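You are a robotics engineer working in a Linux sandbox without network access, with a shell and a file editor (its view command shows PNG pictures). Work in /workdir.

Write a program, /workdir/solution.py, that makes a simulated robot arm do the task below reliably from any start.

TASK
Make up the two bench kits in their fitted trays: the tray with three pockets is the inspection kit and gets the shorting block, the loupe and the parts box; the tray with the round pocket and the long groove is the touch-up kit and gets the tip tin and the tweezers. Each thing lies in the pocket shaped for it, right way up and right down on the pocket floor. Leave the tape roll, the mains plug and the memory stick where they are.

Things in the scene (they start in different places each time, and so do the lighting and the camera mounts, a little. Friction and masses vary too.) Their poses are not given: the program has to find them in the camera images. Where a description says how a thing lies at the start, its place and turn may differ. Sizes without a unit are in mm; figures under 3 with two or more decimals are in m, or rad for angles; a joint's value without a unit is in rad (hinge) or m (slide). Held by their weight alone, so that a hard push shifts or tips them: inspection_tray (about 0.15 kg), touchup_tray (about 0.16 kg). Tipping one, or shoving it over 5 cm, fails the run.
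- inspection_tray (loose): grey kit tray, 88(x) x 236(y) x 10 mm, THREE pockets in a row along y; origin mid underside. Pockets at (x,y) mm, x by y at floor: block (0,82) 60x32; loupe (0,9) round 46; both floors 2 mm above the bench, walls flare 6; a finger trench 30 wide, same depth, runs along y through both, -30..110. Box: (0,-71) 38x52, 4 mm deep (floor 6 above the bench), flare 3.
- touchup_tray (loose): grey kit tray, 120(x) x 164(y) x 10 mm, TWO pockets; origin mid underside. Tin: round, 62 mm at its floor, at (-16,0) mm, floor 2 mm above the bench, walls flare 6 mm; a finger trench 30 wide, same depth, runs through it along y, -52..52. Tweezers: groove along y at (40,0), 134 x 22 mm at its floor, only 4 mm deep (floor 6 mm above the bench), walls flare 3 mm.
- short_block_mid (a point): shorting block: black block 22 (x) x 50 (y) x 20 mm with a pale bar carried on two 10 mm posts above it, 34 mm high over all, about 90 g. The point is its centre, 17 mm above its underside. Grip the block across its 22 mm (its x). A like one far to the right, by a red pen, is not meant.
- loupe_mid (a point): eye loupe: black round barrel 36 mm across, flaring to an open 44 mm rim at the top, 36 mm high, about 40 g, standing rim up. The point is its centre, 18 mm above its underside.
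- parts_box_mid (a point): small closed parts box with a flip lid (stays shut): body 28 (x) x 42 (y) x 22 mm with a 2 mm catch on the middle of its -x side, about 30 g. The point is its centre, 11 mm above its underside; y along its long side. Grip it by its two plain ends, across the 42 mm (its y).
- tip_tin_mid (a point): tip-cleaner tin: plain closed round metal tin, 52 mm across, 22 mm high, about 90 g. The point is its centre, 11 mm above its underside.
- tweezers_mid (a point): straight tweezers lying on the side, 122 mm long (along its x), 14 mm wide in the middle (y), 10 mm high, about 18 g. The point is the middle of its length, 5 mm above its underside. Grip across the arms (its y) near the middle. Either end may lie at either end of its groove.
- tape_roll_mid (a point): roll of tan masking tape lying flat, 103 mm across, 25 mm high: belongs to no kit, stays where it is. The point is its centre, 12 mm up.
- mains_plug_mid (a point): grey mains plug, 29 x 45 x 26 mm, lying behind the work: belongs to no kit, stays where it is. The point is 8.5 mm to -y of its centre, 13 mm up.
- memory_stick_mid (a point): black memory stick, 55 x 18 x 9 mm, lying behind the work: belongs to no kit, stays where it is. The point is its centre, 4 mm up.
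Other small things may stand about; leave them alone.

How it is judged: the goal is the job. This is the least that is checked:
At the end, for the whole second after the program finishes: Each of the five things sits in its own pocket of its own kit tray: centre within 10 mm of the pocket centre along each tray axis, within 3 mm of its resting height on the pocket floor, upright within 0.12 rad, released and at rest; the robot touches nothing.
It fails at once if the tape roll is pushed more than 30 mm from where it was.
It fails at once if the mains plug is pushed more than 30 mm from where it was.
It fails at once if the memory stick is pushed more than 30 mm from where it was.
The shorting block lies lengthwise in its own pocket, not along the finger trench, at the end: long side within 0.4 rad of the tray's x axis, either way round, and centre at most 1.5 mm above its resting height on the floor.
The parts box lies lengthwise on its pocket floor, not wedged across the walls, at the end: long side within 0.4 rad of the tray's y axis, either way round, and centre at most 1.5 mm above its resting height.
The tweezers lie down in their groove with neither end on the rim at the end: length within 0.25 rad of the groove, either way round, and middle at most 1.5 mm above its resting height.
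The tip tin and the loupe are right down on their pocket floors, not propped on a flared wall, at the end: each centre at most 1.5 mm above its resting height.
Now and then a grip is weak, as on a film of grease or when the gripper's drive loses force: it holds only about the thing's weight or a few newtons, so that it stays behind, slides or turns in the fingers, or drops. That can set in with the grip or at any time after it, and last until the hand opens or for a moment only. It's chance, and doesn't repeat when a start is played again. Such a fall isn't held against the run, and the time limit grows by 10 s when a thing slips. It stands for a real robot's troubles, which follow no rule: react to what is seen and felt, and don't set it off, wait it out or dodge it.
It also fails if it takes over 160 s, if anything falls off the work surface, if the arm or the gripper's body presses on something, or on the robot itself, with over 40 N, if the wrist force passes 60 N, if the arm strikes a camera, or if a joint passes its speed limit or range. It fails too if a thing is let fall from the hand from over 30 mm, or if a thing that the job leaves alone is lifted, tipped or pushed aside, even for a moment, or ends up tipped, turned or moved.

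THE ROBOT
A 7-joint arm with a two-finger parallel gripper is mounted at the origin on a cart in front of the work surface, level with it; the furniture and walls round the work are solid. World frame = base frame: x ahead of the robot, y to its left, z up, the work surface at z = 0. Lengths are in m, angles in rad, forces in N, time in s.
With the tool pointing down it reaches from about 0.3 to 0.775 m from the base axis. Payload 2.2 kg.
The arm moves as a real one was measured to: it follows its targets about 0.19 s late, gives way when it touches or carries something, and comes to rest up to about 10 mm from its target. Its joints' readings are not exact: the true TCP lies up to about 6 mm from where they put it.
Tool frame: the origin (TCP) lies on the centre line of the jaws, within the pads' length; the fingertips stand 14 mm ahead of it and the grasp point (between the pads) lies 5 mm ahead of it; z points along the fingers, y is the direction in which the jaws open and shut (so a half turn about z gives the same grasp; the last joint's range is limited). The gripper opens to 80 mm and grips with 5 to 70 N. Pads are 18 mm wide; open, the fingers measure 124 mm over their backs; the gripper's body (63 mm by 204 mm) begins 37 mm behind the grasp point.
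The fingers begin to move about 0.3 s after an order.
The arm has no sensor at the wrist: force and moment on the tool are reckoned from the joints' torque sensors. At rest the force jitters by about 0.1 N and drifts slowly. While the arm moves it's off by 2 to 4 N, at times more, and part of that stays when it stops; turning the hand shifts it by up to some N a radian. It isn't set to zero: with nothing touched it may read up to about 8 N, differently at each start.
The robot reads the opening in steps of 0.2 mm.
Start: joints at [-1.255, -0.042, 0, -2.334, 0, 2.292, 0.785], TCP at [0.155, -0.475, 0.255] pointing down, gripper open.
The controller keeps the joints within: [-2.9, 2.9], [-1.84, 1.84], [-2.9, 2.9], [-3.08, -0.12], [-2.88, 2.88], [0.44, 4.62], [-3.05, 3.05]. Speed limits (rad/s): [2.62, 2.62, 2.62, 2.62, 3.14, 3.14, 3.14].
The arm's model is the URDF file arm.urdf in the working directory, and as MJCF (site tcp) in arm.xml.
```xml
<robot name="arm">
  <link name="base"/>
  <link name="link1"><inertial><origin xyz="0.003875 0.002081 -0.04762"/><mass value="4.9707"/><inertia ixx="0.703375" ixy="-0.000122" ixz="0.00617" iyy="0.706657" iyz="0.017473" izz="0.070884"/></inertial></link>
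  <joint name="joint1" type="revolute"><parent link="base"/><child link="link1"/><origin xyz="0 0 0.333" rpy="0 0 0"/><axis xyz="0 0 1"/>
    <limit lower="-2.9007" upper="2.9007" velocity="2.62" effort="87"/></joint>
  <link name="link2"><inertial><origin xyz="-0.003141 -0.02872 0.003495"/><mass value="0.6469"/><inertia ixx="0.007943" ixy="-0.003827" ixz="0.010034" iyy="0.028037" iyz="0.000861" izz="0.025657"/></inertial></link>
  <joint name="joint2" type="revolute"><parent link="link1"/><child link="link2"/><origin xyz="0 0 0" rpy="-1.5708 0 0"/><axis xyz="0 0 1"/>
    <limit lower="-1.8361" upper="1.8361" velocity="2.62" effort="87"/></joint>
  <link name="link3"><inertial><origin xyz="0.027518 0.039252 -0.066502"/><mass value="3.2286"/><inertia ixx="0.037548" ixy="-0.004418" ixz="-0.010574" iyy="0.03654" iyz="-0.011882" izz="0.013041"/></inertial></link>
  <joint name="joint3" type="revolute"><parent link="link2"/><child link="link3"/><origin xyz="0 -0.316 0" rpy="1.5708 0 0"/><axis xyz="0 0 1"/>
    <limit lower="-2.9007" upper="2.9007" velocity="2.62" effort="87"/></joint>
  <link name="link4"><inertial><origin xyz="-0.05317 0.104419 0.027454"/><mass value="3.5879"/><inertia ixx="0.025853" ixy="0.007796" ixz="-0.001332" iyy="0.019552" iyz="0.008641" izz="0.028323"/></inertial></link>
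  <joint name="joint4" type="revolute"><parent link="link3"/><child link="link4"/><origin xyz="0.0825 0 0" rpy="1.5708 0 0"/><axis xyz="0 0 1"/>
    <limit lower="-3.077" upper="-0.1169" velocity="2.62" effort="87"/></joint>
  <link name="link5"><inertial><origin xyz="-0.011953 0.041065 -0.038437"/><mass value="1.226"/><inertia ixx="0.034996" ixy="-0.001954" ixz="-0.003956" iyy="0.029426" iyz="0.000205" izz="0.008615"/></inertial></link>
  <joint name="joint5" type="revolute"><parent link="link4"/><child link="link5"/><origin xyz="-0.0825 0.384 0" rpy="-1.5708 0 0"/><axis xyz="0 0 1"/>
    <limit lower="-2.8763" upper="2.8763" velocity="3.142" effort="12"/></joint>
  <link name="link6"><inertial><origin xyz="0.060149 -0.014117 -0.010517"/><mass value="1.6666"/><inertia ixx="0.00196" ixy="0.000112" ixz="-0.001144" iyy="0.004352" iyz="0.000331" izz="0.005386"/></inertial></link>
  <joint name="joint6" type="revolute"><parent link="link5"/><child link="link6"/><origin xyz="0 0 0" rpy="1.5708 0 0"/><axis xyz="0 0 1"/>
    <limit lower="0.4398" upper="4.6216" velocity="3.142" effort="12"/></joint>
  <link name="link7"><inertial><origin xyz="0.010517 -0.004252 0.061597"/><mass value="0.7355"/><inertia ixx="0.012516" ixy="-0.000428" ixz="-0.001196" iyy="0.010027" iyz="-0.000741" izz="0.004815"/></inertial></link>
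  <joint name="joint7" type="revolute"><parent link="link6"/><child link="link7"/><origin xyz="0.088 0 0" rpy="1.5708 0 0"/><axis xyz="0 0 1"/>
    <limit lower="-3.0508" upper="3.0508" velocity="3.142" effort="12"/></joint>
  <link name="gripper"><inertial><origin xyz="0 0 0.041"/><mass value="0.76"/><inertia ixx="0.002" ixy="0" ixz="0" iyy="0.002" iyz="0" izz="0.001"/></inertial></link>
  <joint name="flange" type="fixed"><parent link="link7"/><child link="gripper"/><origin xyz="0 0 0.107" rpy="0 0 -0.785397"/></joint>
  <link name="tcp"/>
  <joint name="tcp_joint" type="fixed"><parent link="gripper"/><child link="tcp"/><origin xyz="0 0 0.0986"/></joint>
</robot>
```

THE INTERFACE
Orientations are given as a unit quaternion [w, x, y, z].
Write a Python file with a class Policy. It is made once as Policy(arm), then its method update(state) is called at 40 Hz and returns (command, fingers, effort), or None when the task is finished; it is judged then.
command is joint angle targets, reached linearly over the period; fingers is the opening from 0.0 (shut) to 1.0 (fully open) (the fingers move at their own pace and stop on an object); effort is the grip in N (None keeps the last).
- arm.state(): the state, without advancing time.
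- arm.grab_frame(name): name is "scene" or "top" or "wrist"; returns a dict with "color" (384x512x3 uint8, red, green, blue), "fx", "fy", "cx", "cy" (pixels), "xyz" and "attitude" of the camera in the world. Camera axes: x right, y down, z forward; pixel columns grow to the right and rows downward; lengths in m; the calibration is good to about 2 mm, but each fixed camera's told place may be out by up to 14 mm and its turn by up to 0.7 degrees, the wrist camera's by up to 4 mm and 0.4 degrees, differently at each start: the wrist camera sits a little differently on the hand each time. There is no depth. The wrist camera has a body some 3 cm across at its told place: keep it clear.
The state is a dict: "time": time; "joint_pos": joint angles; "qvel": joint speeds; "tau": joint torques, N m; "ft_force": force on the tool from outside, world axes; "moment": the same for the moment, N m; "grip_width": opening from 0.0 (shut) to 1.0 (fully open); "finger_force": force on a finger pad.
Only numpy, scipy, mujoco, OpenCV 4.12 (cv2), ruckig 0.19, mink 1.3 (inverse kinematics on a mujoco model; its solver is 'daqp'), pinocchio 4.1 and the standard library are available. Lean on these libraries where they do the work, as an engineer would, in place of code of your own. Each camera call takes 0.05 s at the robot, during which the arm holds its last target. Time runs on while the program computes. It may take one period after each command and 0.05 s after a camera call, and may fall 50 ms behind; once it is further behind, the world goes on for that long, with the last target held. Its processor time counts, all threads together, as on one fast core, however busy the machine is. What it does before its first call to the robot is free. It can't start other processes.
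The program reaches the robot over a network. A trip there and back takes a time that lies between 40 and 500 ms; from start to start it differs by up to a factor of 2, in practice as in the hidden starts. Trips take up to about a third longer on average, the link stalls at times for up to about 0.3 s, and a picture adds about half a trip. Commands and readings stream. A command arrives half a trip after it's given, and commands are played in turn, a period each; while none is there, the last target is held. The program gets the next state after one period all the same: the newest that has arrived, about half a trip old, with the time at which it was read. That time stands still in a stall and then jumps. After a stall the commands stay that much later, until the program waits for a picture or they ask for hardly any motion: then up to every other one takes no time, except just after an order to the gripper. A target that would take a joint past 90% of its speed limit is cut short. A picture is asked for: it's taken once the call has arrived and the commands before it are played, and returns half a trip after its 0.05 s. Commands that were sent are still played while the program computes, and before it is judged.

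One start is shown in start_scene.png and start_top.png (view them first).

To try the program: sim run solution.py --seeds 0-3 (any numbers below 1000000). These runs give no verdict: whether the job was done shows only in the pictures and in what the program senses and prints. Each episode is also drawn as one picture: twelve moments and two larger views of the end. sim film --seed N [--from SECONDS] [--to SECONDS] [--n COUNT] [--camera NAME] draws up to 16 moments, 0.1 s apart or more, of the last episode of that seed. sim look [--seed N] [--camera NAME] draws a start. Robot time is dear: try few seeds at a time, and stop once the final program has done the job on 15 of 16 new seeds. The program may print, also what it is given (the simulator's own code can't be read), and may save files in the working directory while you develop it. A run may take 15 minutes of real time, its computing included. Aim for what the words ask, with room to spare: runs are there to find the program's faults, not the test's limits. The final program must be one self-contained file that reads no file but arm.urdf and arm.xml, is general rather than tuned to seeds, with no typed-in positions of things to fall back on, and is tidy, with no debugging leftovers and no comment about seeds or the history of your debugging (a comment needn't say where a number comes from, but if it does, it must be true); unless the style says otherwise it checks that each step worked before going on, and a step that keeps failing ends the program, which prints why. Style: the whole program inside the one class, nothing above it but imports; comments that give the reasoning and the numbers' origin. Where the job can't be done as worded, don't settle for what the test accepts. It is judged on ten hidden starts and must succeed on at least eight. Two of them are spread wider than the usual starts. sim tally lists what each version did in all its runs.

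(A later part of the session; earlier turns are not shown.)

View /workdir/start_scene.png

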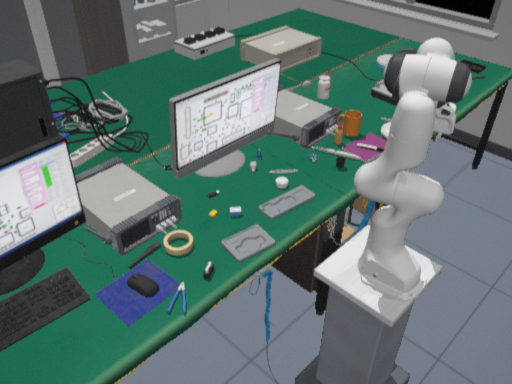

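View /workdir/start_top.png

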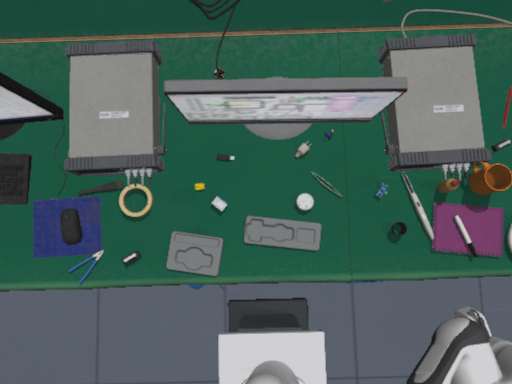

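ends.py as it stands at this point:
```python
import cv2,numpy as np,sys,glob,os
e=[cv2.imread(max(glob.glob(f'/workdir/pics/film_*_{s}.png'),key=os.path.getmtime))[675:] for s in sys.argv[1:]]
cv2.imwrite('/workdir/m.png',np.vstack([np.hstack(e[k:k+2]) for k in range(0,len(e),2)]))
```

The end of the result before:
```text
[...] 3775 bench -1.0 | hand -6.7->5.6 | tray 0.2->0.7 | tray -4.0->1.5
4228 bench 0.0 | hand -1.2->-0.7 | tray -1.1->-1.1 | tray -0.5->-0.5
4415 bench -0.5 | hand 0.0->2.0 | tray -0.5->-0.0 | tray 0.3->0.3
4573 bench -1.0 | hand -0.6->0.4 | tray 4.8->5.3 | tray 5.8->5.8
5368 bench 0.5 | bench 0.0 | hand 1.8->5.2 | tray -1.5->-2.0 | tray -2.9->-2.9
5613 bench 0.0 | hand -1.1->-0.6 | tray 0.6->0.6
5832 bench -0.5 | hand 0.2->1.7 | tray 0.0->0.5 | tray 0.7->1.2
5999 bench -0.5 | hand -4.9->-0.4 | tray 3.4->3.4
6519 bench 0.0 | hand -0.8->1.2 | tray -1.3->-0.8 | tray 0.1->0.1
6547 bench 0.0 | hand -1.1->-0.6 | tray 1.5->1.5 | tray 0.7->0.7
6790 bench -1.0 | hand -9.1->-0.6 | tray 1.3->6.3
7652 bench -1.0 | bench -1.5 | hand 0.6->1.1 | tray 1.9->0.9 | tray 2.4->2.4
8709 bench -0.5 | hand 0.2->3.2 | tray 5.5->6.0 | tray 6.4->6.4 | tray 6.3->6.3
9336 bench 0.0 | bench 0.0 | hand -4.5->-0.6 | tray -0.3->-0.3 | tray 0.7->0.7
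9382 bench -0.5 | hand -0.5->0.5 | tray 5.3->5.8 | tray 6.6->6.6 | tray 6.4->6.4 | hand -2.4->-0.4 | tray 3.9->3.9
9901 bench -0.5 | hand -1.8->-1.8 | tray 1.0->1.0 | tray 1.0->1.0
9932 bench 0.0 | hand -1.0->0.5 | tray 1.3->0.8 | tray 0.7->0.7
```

```bash
cd /workdir && awk 'length>120{print FILENAME": "FNR": "length}' solution.py; sim run solution.py --seeds 300-303 2>&1 | grep -v drawn; python ends.py 300 301 302 303
```

View /workdir/m.png

```text
solution.py: 1015: 121
seed 300: ran (98.98 s, 5.45 s of it while the program computed)
  peaks (forces smoothed over 0.04 s; joint_speed as a share of its limit): {'wrist_N': 12.45, 'joint_speed': 0.71}
  printed:
      18.3 s  tin seated
      33.0 s  box seated
      45.2 s  block seated
      51.3 s  weak grip on the loupe: putting it back to grip it afresh
      53.9 s  the loupe is not seated yet: trying again
      63.7 s  loupe seated
      74.8 s  the tweezers has shifted in the fingers
      81.0 s  the tweezers is not seated yet: trying again
      92.9 s  tweezers seated
      97.3 s  both kits are complete
seed 301: ran (86.41 s, 6.03 s of it while the program computed)
  peaks (forces smoothed over 0.04 s; joint_speed as a share of its limit): {'wrist_N': 4.52, 'joint_speed': 0.6}
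  printed:
      19.8 s  tweezers seated
      36.9 s  tin seated
      50.9 s  box seated
      66.6 s  block seated
      80.5 s  loupe seated
      84.5 s  both kits are complete
seed 302: ran (90.15 s, 7.11 s of it while the program computed)
  peaks (forces smoothed over 0.04 s; joint_speed as a share of its limit): {'wrist_N': 6.07, 'joint_speed': 0.5}
  printed:
      19.0 s  tweezers seated
      28.8 s  can't make out the tin in the fingers (match 0.33): taking it to be as gripped
      34.0 s  tin seated
      48.4 s  box seated
      62.5 s  block seated
      76.5 s  loupe seated
      84.4 s  tweezers not seen where expected (match 0.48)
      88.6 s  tweezers not seen where expected (match 0.53)
      88.6 s  tweezers seated
      88.6 s  both kits are complete
seed 303: ran (75.96 s, 5.08 s of it while the program computed)
  peaks (forces smoothed over 0.04 s; joint_speed as a share of its limit): {'wrist_N': 7.12, 'joint_speed': 0.59}
  printed:
      20.5 s  tweezers seated
      32.2 s  tin seated
      44.4 s  box seated
      57.3 s  block seated
      69.9 s  loupe seated
      73.8 s  both kits are complete
4 run
```

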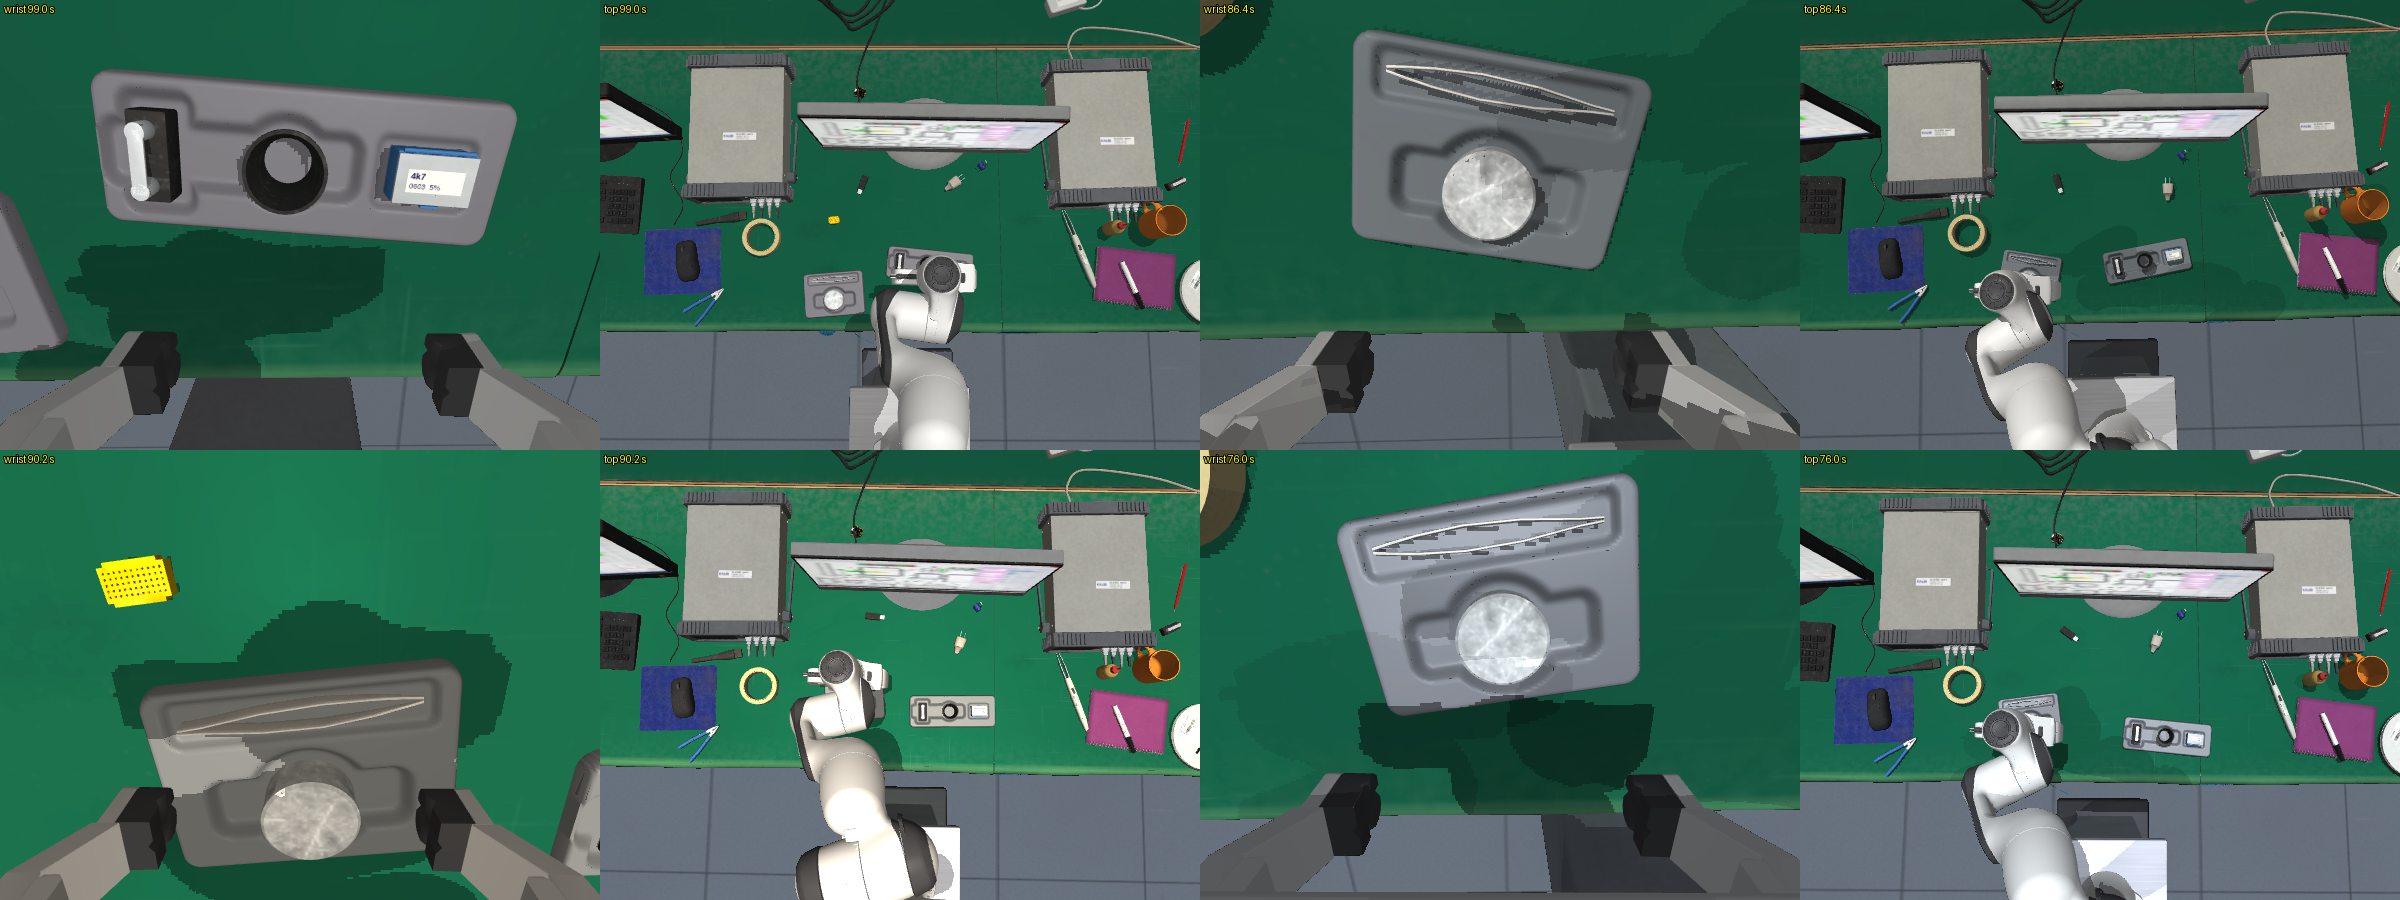

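```bash
cd /workdir && sim run solution.py --seeds 304-309 2>&1 | grep -v drawn; python ends.py 304 305 306 307 308 309
```

View /workdir/m.png

```text
seed 304: ran (78.57 s, 5.03 s of it while the program computed)
  peaks (forces smoothed over 0.04 s; joint_speed as a share of its limit): {'wrist_N': 8.23, 'joint_speed': 0.51}
  printed:
      21.5 s  tweezers seated
      34.4 s  tin seated
      47.2 s  box seated
      60.4 s  block seated
      72.5 s  loupe seated
      76.9 s  both kits are complete
seed 305: ran (87.61 s, 6.6 s of it while the program computed)
  peaks (forces smoothed over 0.04 s; joint_speed as a share of its limit): {'wrist_N': 5.39, 'joint_speed': 0.56}
  printed:
      20.0 s  tweezers seated
      35.8 s  tin seated
      49.0 s  box seated
      63.0 s  loupe seated
      77.4 s  block seated
      86.0 s  tweezers seated
      86.0 s  both kits are complete
seed 306: ran (85.86 s, 4.72 s of it while the program computed)
  peaks (forces smoothed over 0.04 s; joint_speed as a share of its limit): {'wrist_N': 9.68, 'joint_speed': 0.59}
  printed:
      22.7 s  tweezers seated
      35.7 s  tin seated
      48.4 s  box seated
      66.4 s  block seated
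      79.9 s  loupe seated
      84.1 s  both kits are complete
seed 307: ran (93.42 s, 5.97 s of it while the program computed)
  peaks (forces smoothed over 0.04 s; joint_speed as a share of its limit): {'wrist_N': 7.64, 'joint_speed': 0.5}
  printed:
      17.6 s  tin seated
      30.4 s  box seated
      43.9 s  loupe seated
      56.7 s  block seated
      66.7 s  the tweezers is not seated yet: trying again
      71.3 s  weak grip on the tweezers: putting it back to grip it afresh
      71.4 s  the tweezers slipped out of the hand
      74.5 s  the tweezers is not seated yet: trying again
      86.8 s  tweezers seated
      91.7 s  both kits are complete
seed 308: ran (84.77 s, 4.74 s of it while the program computed)
  peaks (forces smoothed over 0.04 s; joint_speed as a share of its limit): {'wrist_N': 6.0, 'joint_speed': 0.52}
  printed:
      20.5 s  tweezers seated
      34.4 s  tin seated
      48.1 s  block seated
      61.6 s  loupe seated
      79.4 s  box seated
      83.0 s  both kits are complete
seed 309: ran (77.38 s, 4.63 s of it while the program computed)
  peaks (forces smoothed over 0.04 s; joint_speed as a share of its limit): {'wrist_N': 7.69, 'joint_speed': 0.49}
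  printed:
      19.7 s  tweezers seated
      33.4 s  tin seated
      45.5 s  box seated
      59.1 s  block seated
      71.9 s  loupe seated
      75.6 s  both kits are complete
6 run
```

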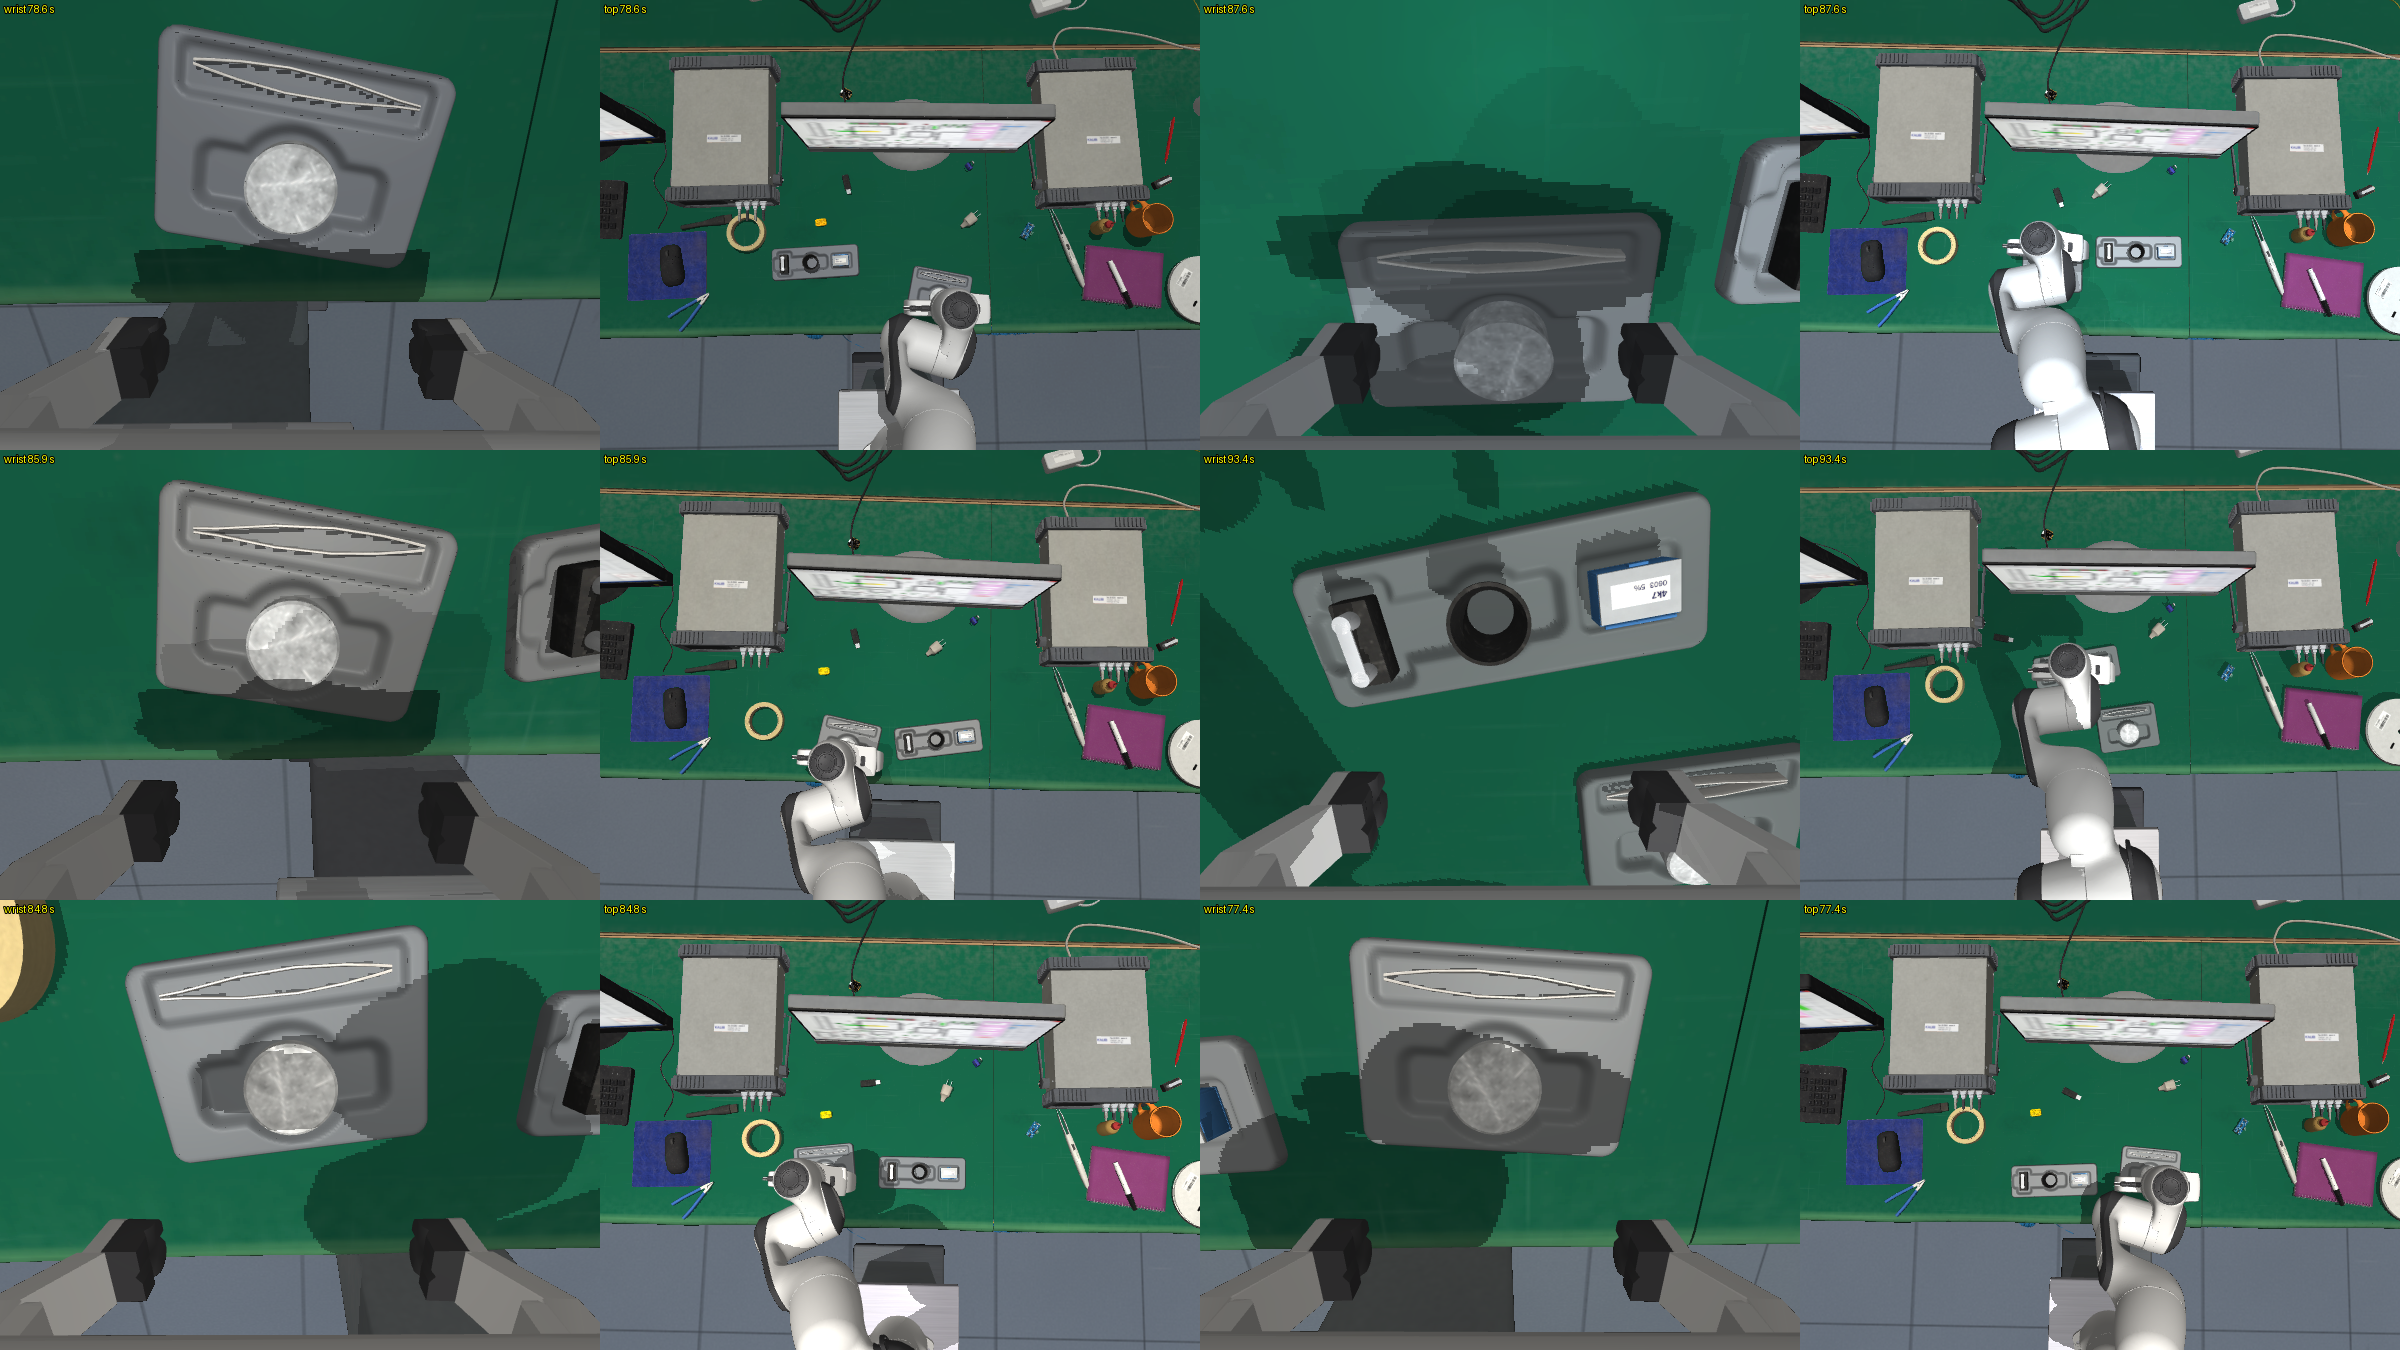

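```bash
cd /workdir && sim run solution.py --seeds 310-315 2>&1 | grep -v drawn; python ends.py 310 311 312 313 314 315; sim tally
```

View /workdir/m.png

```text
seed 310: ran (90.95 s, 6.53 s of it while the program computed)
  peaks (forces smoothed over 0.04 s; joint_speed as a share of its limit): {'wrist_N': 9.16, 'joint_speed': 0.67}
  printed:
      13.3 s  weak grip on the tweezers: putting it back to grip it afresh
      16.4 s  the tweezers is not seated yet: trying again
      28.1 s  tweezers seated
      41.6 s  tin seated
      54.1 s  box seated
      66.8 s  block seated
      71.7 s  weak grip on the loupe: putting it back to grip it afresh
      74.5 s  the loupe is not seated yet: trying again
      85.2 s  loupe seated
      88.8 s  both kits are complete
seed 311: ran (76.05 s, 4.95 s of it while the program computed)
  peaks (forces smoothed over 0.04 s; joint_speed as a share of its limit): {'wrist_N': 6.4, 'joint_speed': 0.52}
  printed:
      18.8 s  tweezers seated
      27.1 s  can't make out the tin in the fingers (match 0.42): taking it to be as gripped
      31.4 s  tin seated
      43.5 s  box seated
      57.0 s  block seated
      68.9 s  loupe seated
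      74.2 s  both kits are complete
seed 312: ran (89.37 s, 5.95 s of it while the program computed)
  peaks (forces smoothed over 0.04 s; joint_speed as a share of its limit): {'wrist_N': 5.43, 'joint_speed': 0.59}
  printed:
      19.2 s  tweezers seated
      35.0 s  tin seated
      50.8 s  box seated
      57.6 s  weak grip on the block: putting it back to grip it afresh
      60.1 s  the block is not seated yet: trying again
      72.4 s  block seated
      83.7 s  loupe seated
      87.5 s  both kits are complete
seed 313: ran (76.49 s, 5.49 s of it while the program computed)
  peaks (forces smoothed over 0.04 s; joint_speed as a share of its limit): {'wrist_N': 8.94, 'joint_speed': 0.6}
  printed:
      19.3 s  tweezers seated
      27.2 s  can't make out the tin in the fingers (match 0.22): taking it to be as gripped
      32.1 s  tin seated
      45.4 s  box seated
      57.8 s  block seated
      70.4 s  loupe seated
      74.4 s  both kits are complete
seed 314: ran (86.26 s, 5.52 s of it while the program computed)
  peaks (forces smoothed over 0.04 s; joint_speed as a share of its limit): {'wrist_N': 5.23, 'joint_speed': 0.61}
  printed:
      21.9 s  tweezers seated
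      33.9 s  tin seated
      46.1 s  box seated
      63.9 s  loupe seated
      73.4 s  the block has shifted in the fingers
      80.2 s  block seated
      84.6 s  both kits are complete
seed 315: ran (96.93 s, 5.86 s of it while the program computed)
  peaks (forces smoothed over 0.04 s; joint_speed as a share of its limit): {'wrist_N': 7.95, 'joint_speed': 0.62}
  printed:
      13.3 s  weak grip on the tweezers: putting it back to grip it afresh
      13.5 s  the tweezers slipped out of the hand
      16.0 s  the tweezers is not seated yet: trying again
      28.2 s  tweezers seated
      43.2 s  tin seated
      58.4 s  box seated
      70.8 s  loupe seated
      91.0 s  block seated
      95.1 s  both kits are complete
6 run
version 1, probe0.py: 1 runs, on seeds 0; peak wrist force 0 N, highest fall 0 mm, largest shift of a thing to be left alone 0 mm
version 2, probe1.py: 1 runs, on seeds 0; peak wrist force 2 N, highest fall 0 mm, largest shift of a thing to be left alone 0 mm
version 3, probe2.py: 1 runs, on seeds 0; peak wrist force 2 N, highest fall 0 mm, largest shift of a thing to be left alone 0 mm
version 4, dev.py: 14 runs, on seeds 0-7; peak wrist force 9 N, highest fall 1 mm, largest shift of a thing to be left alone 0 mm
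version 5, probe3.py: 1 runs, on seeds 1; peak wrist force 8 N, highest fall 0 mm, largest shift of a thing to be left alone 0 mm
version 6, dev.py: 9 runs, on seeds 8,10,19,31,34-35,38,54,202; peak wrist force 10 N, highest fall 1 mm, largest shift of a thing to be left alone 0 mm
version 7, drop.py: 3 runs, on seeds 100-102; peak wrist force 28 N, highest fall 27 mm, largest shift of a thing to be left alone 0 mm
version 8, solution.py: 4 runs, on seeds 200-203; peak wrist force 10 N, highest fall 0 mm, largest shift of a thing to be left alone 0 mm
version 9, short.py: 2 runs, on seeds 200-201; peak wrist force 2 N, highest fall 0 mm, largest shift of a thing to be left alone 0 mm
version 10, solution.py as it stands: 16 runs, on seeds 300-315; peak wrist force 12 N, highest fall 0 mm, largest shift of a thing to be left alone 0 mm
```

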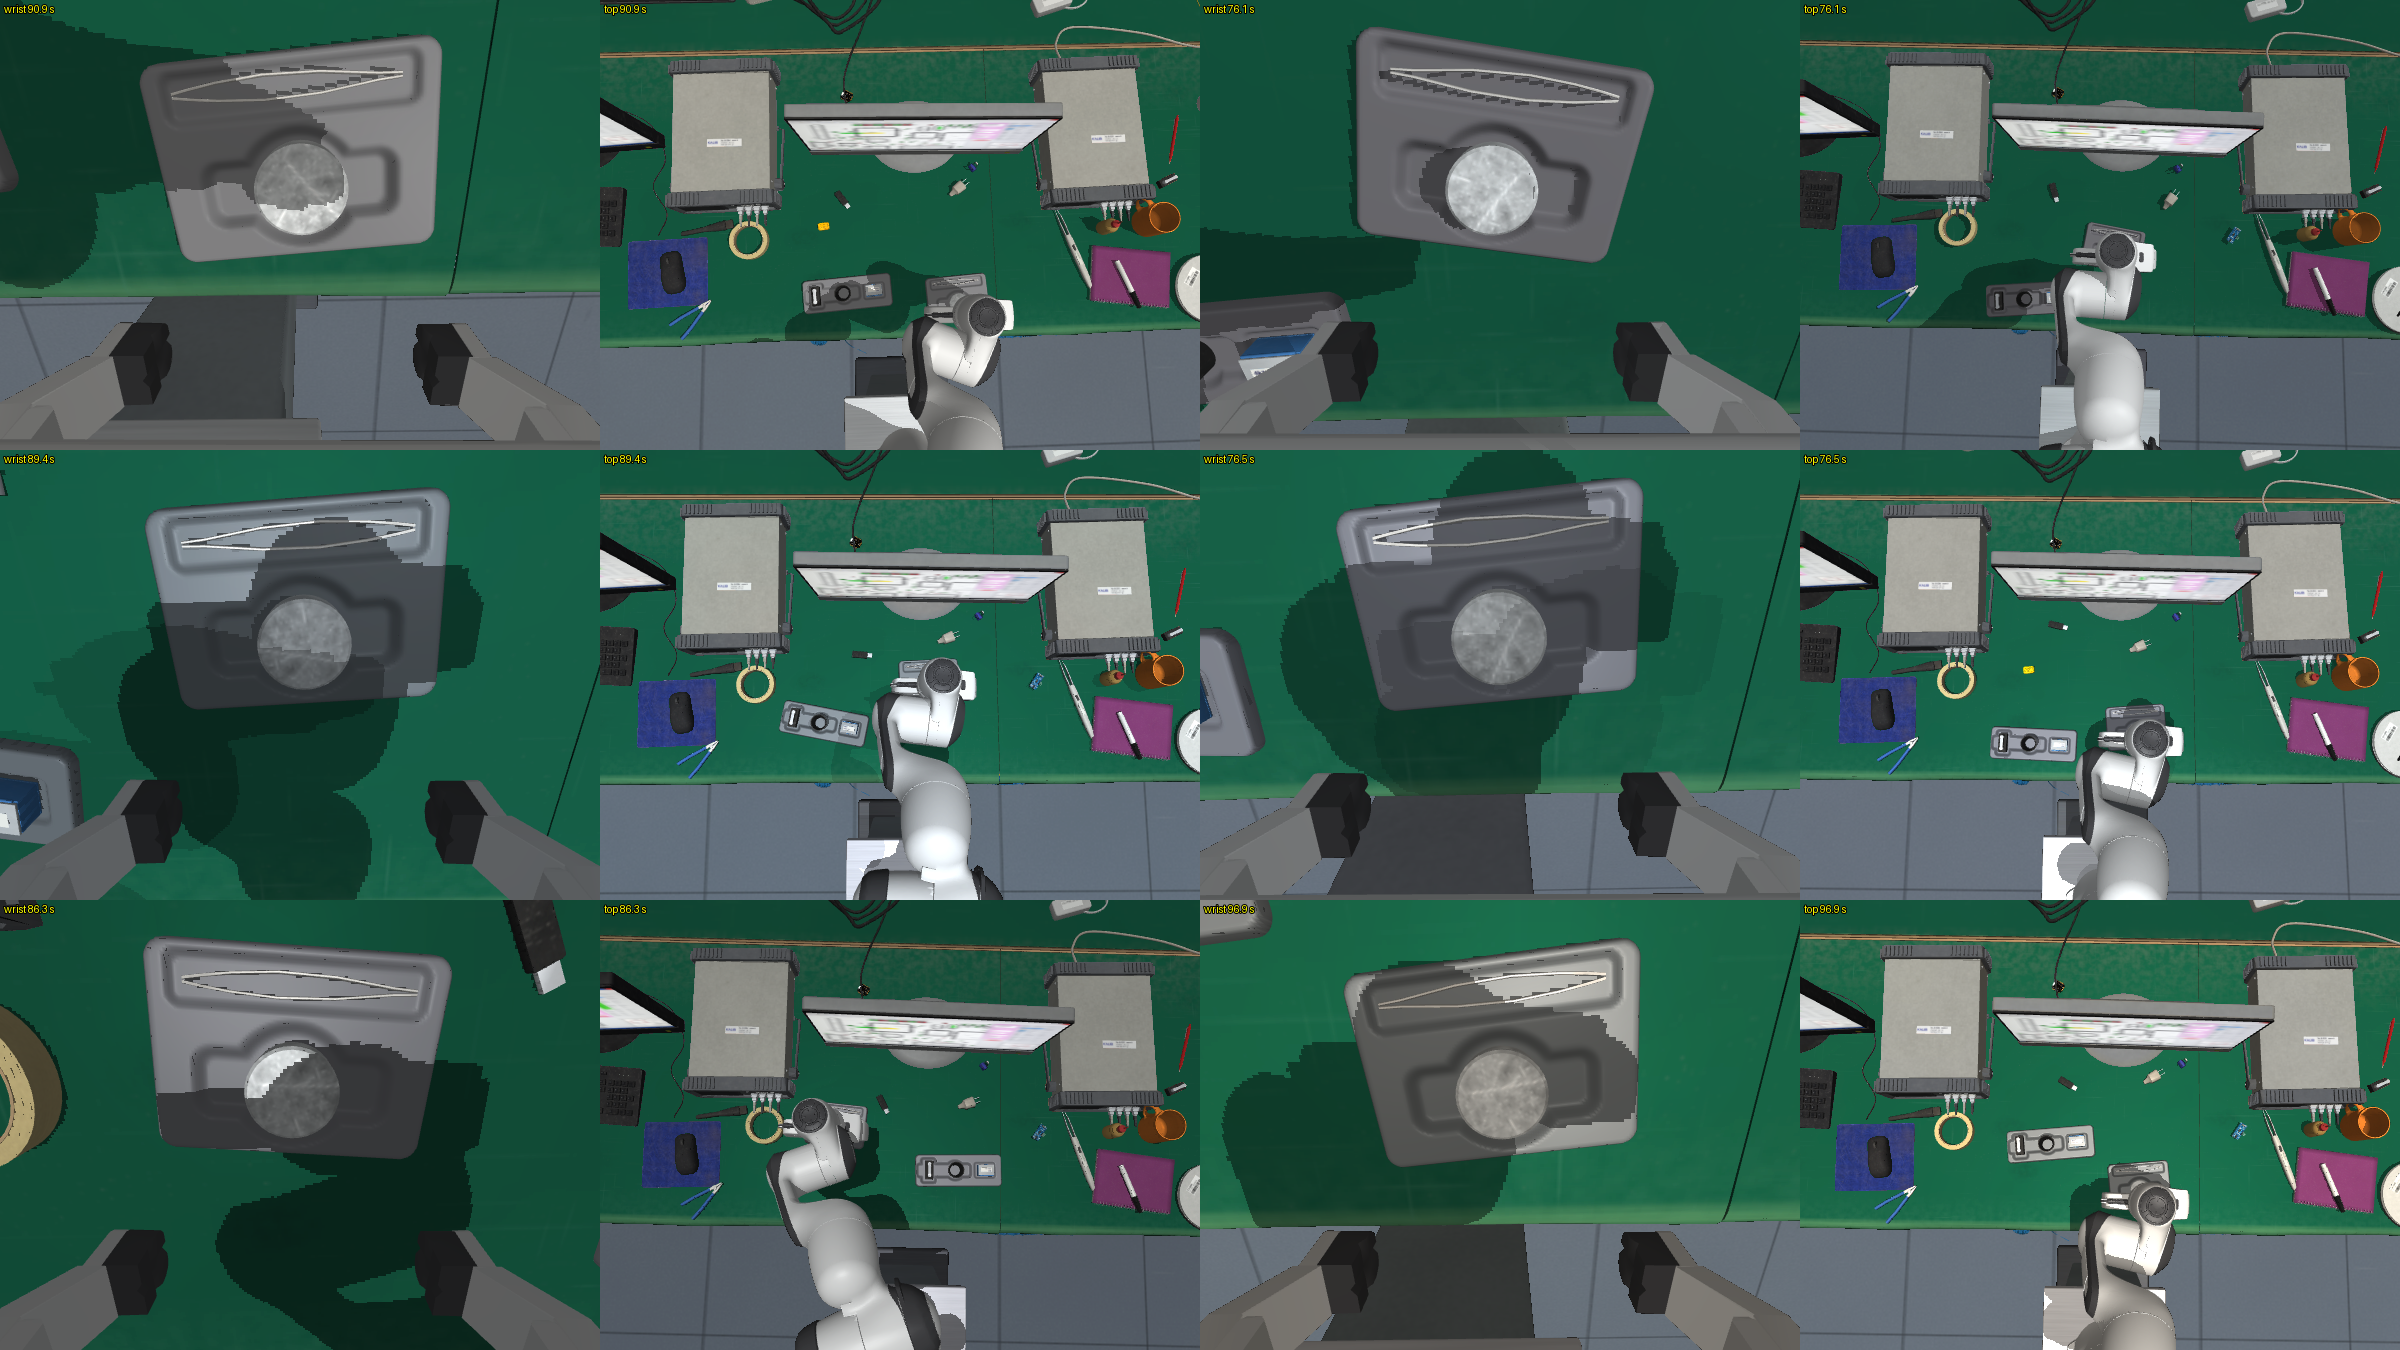

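```bash
cd /workdir && python -c "import ast;t=ast.parse(open('solution.py').read());print([type(n).__name__ for n in t.body])"; grep -n -i "debug\|seed\|pickle\|open(\|imwrite" solution.py; grep -n "print(\|\.xml\|\.urdf" solution.py; timeout 60 sim tally | tail -1
```

```text
['Import', 'ImportFrom', 'Import', 'Import', 'Import', 'Import', 'Import', 'ImportFrom', 'ImportFrom', 'ImportFrom', 'ClassDef']
84:        self.model = mujoco.MjModel.from_xml_path("arm.xml")
115:        print(f"{self.state['time']:6.1f} s  {text}")
version 10, solution.py as it stands: 16 runs, on seeds 300-315; peak wrist force 12 N, highest fall 0 mm, largest shift of a thing to be left alone 0 mm
```

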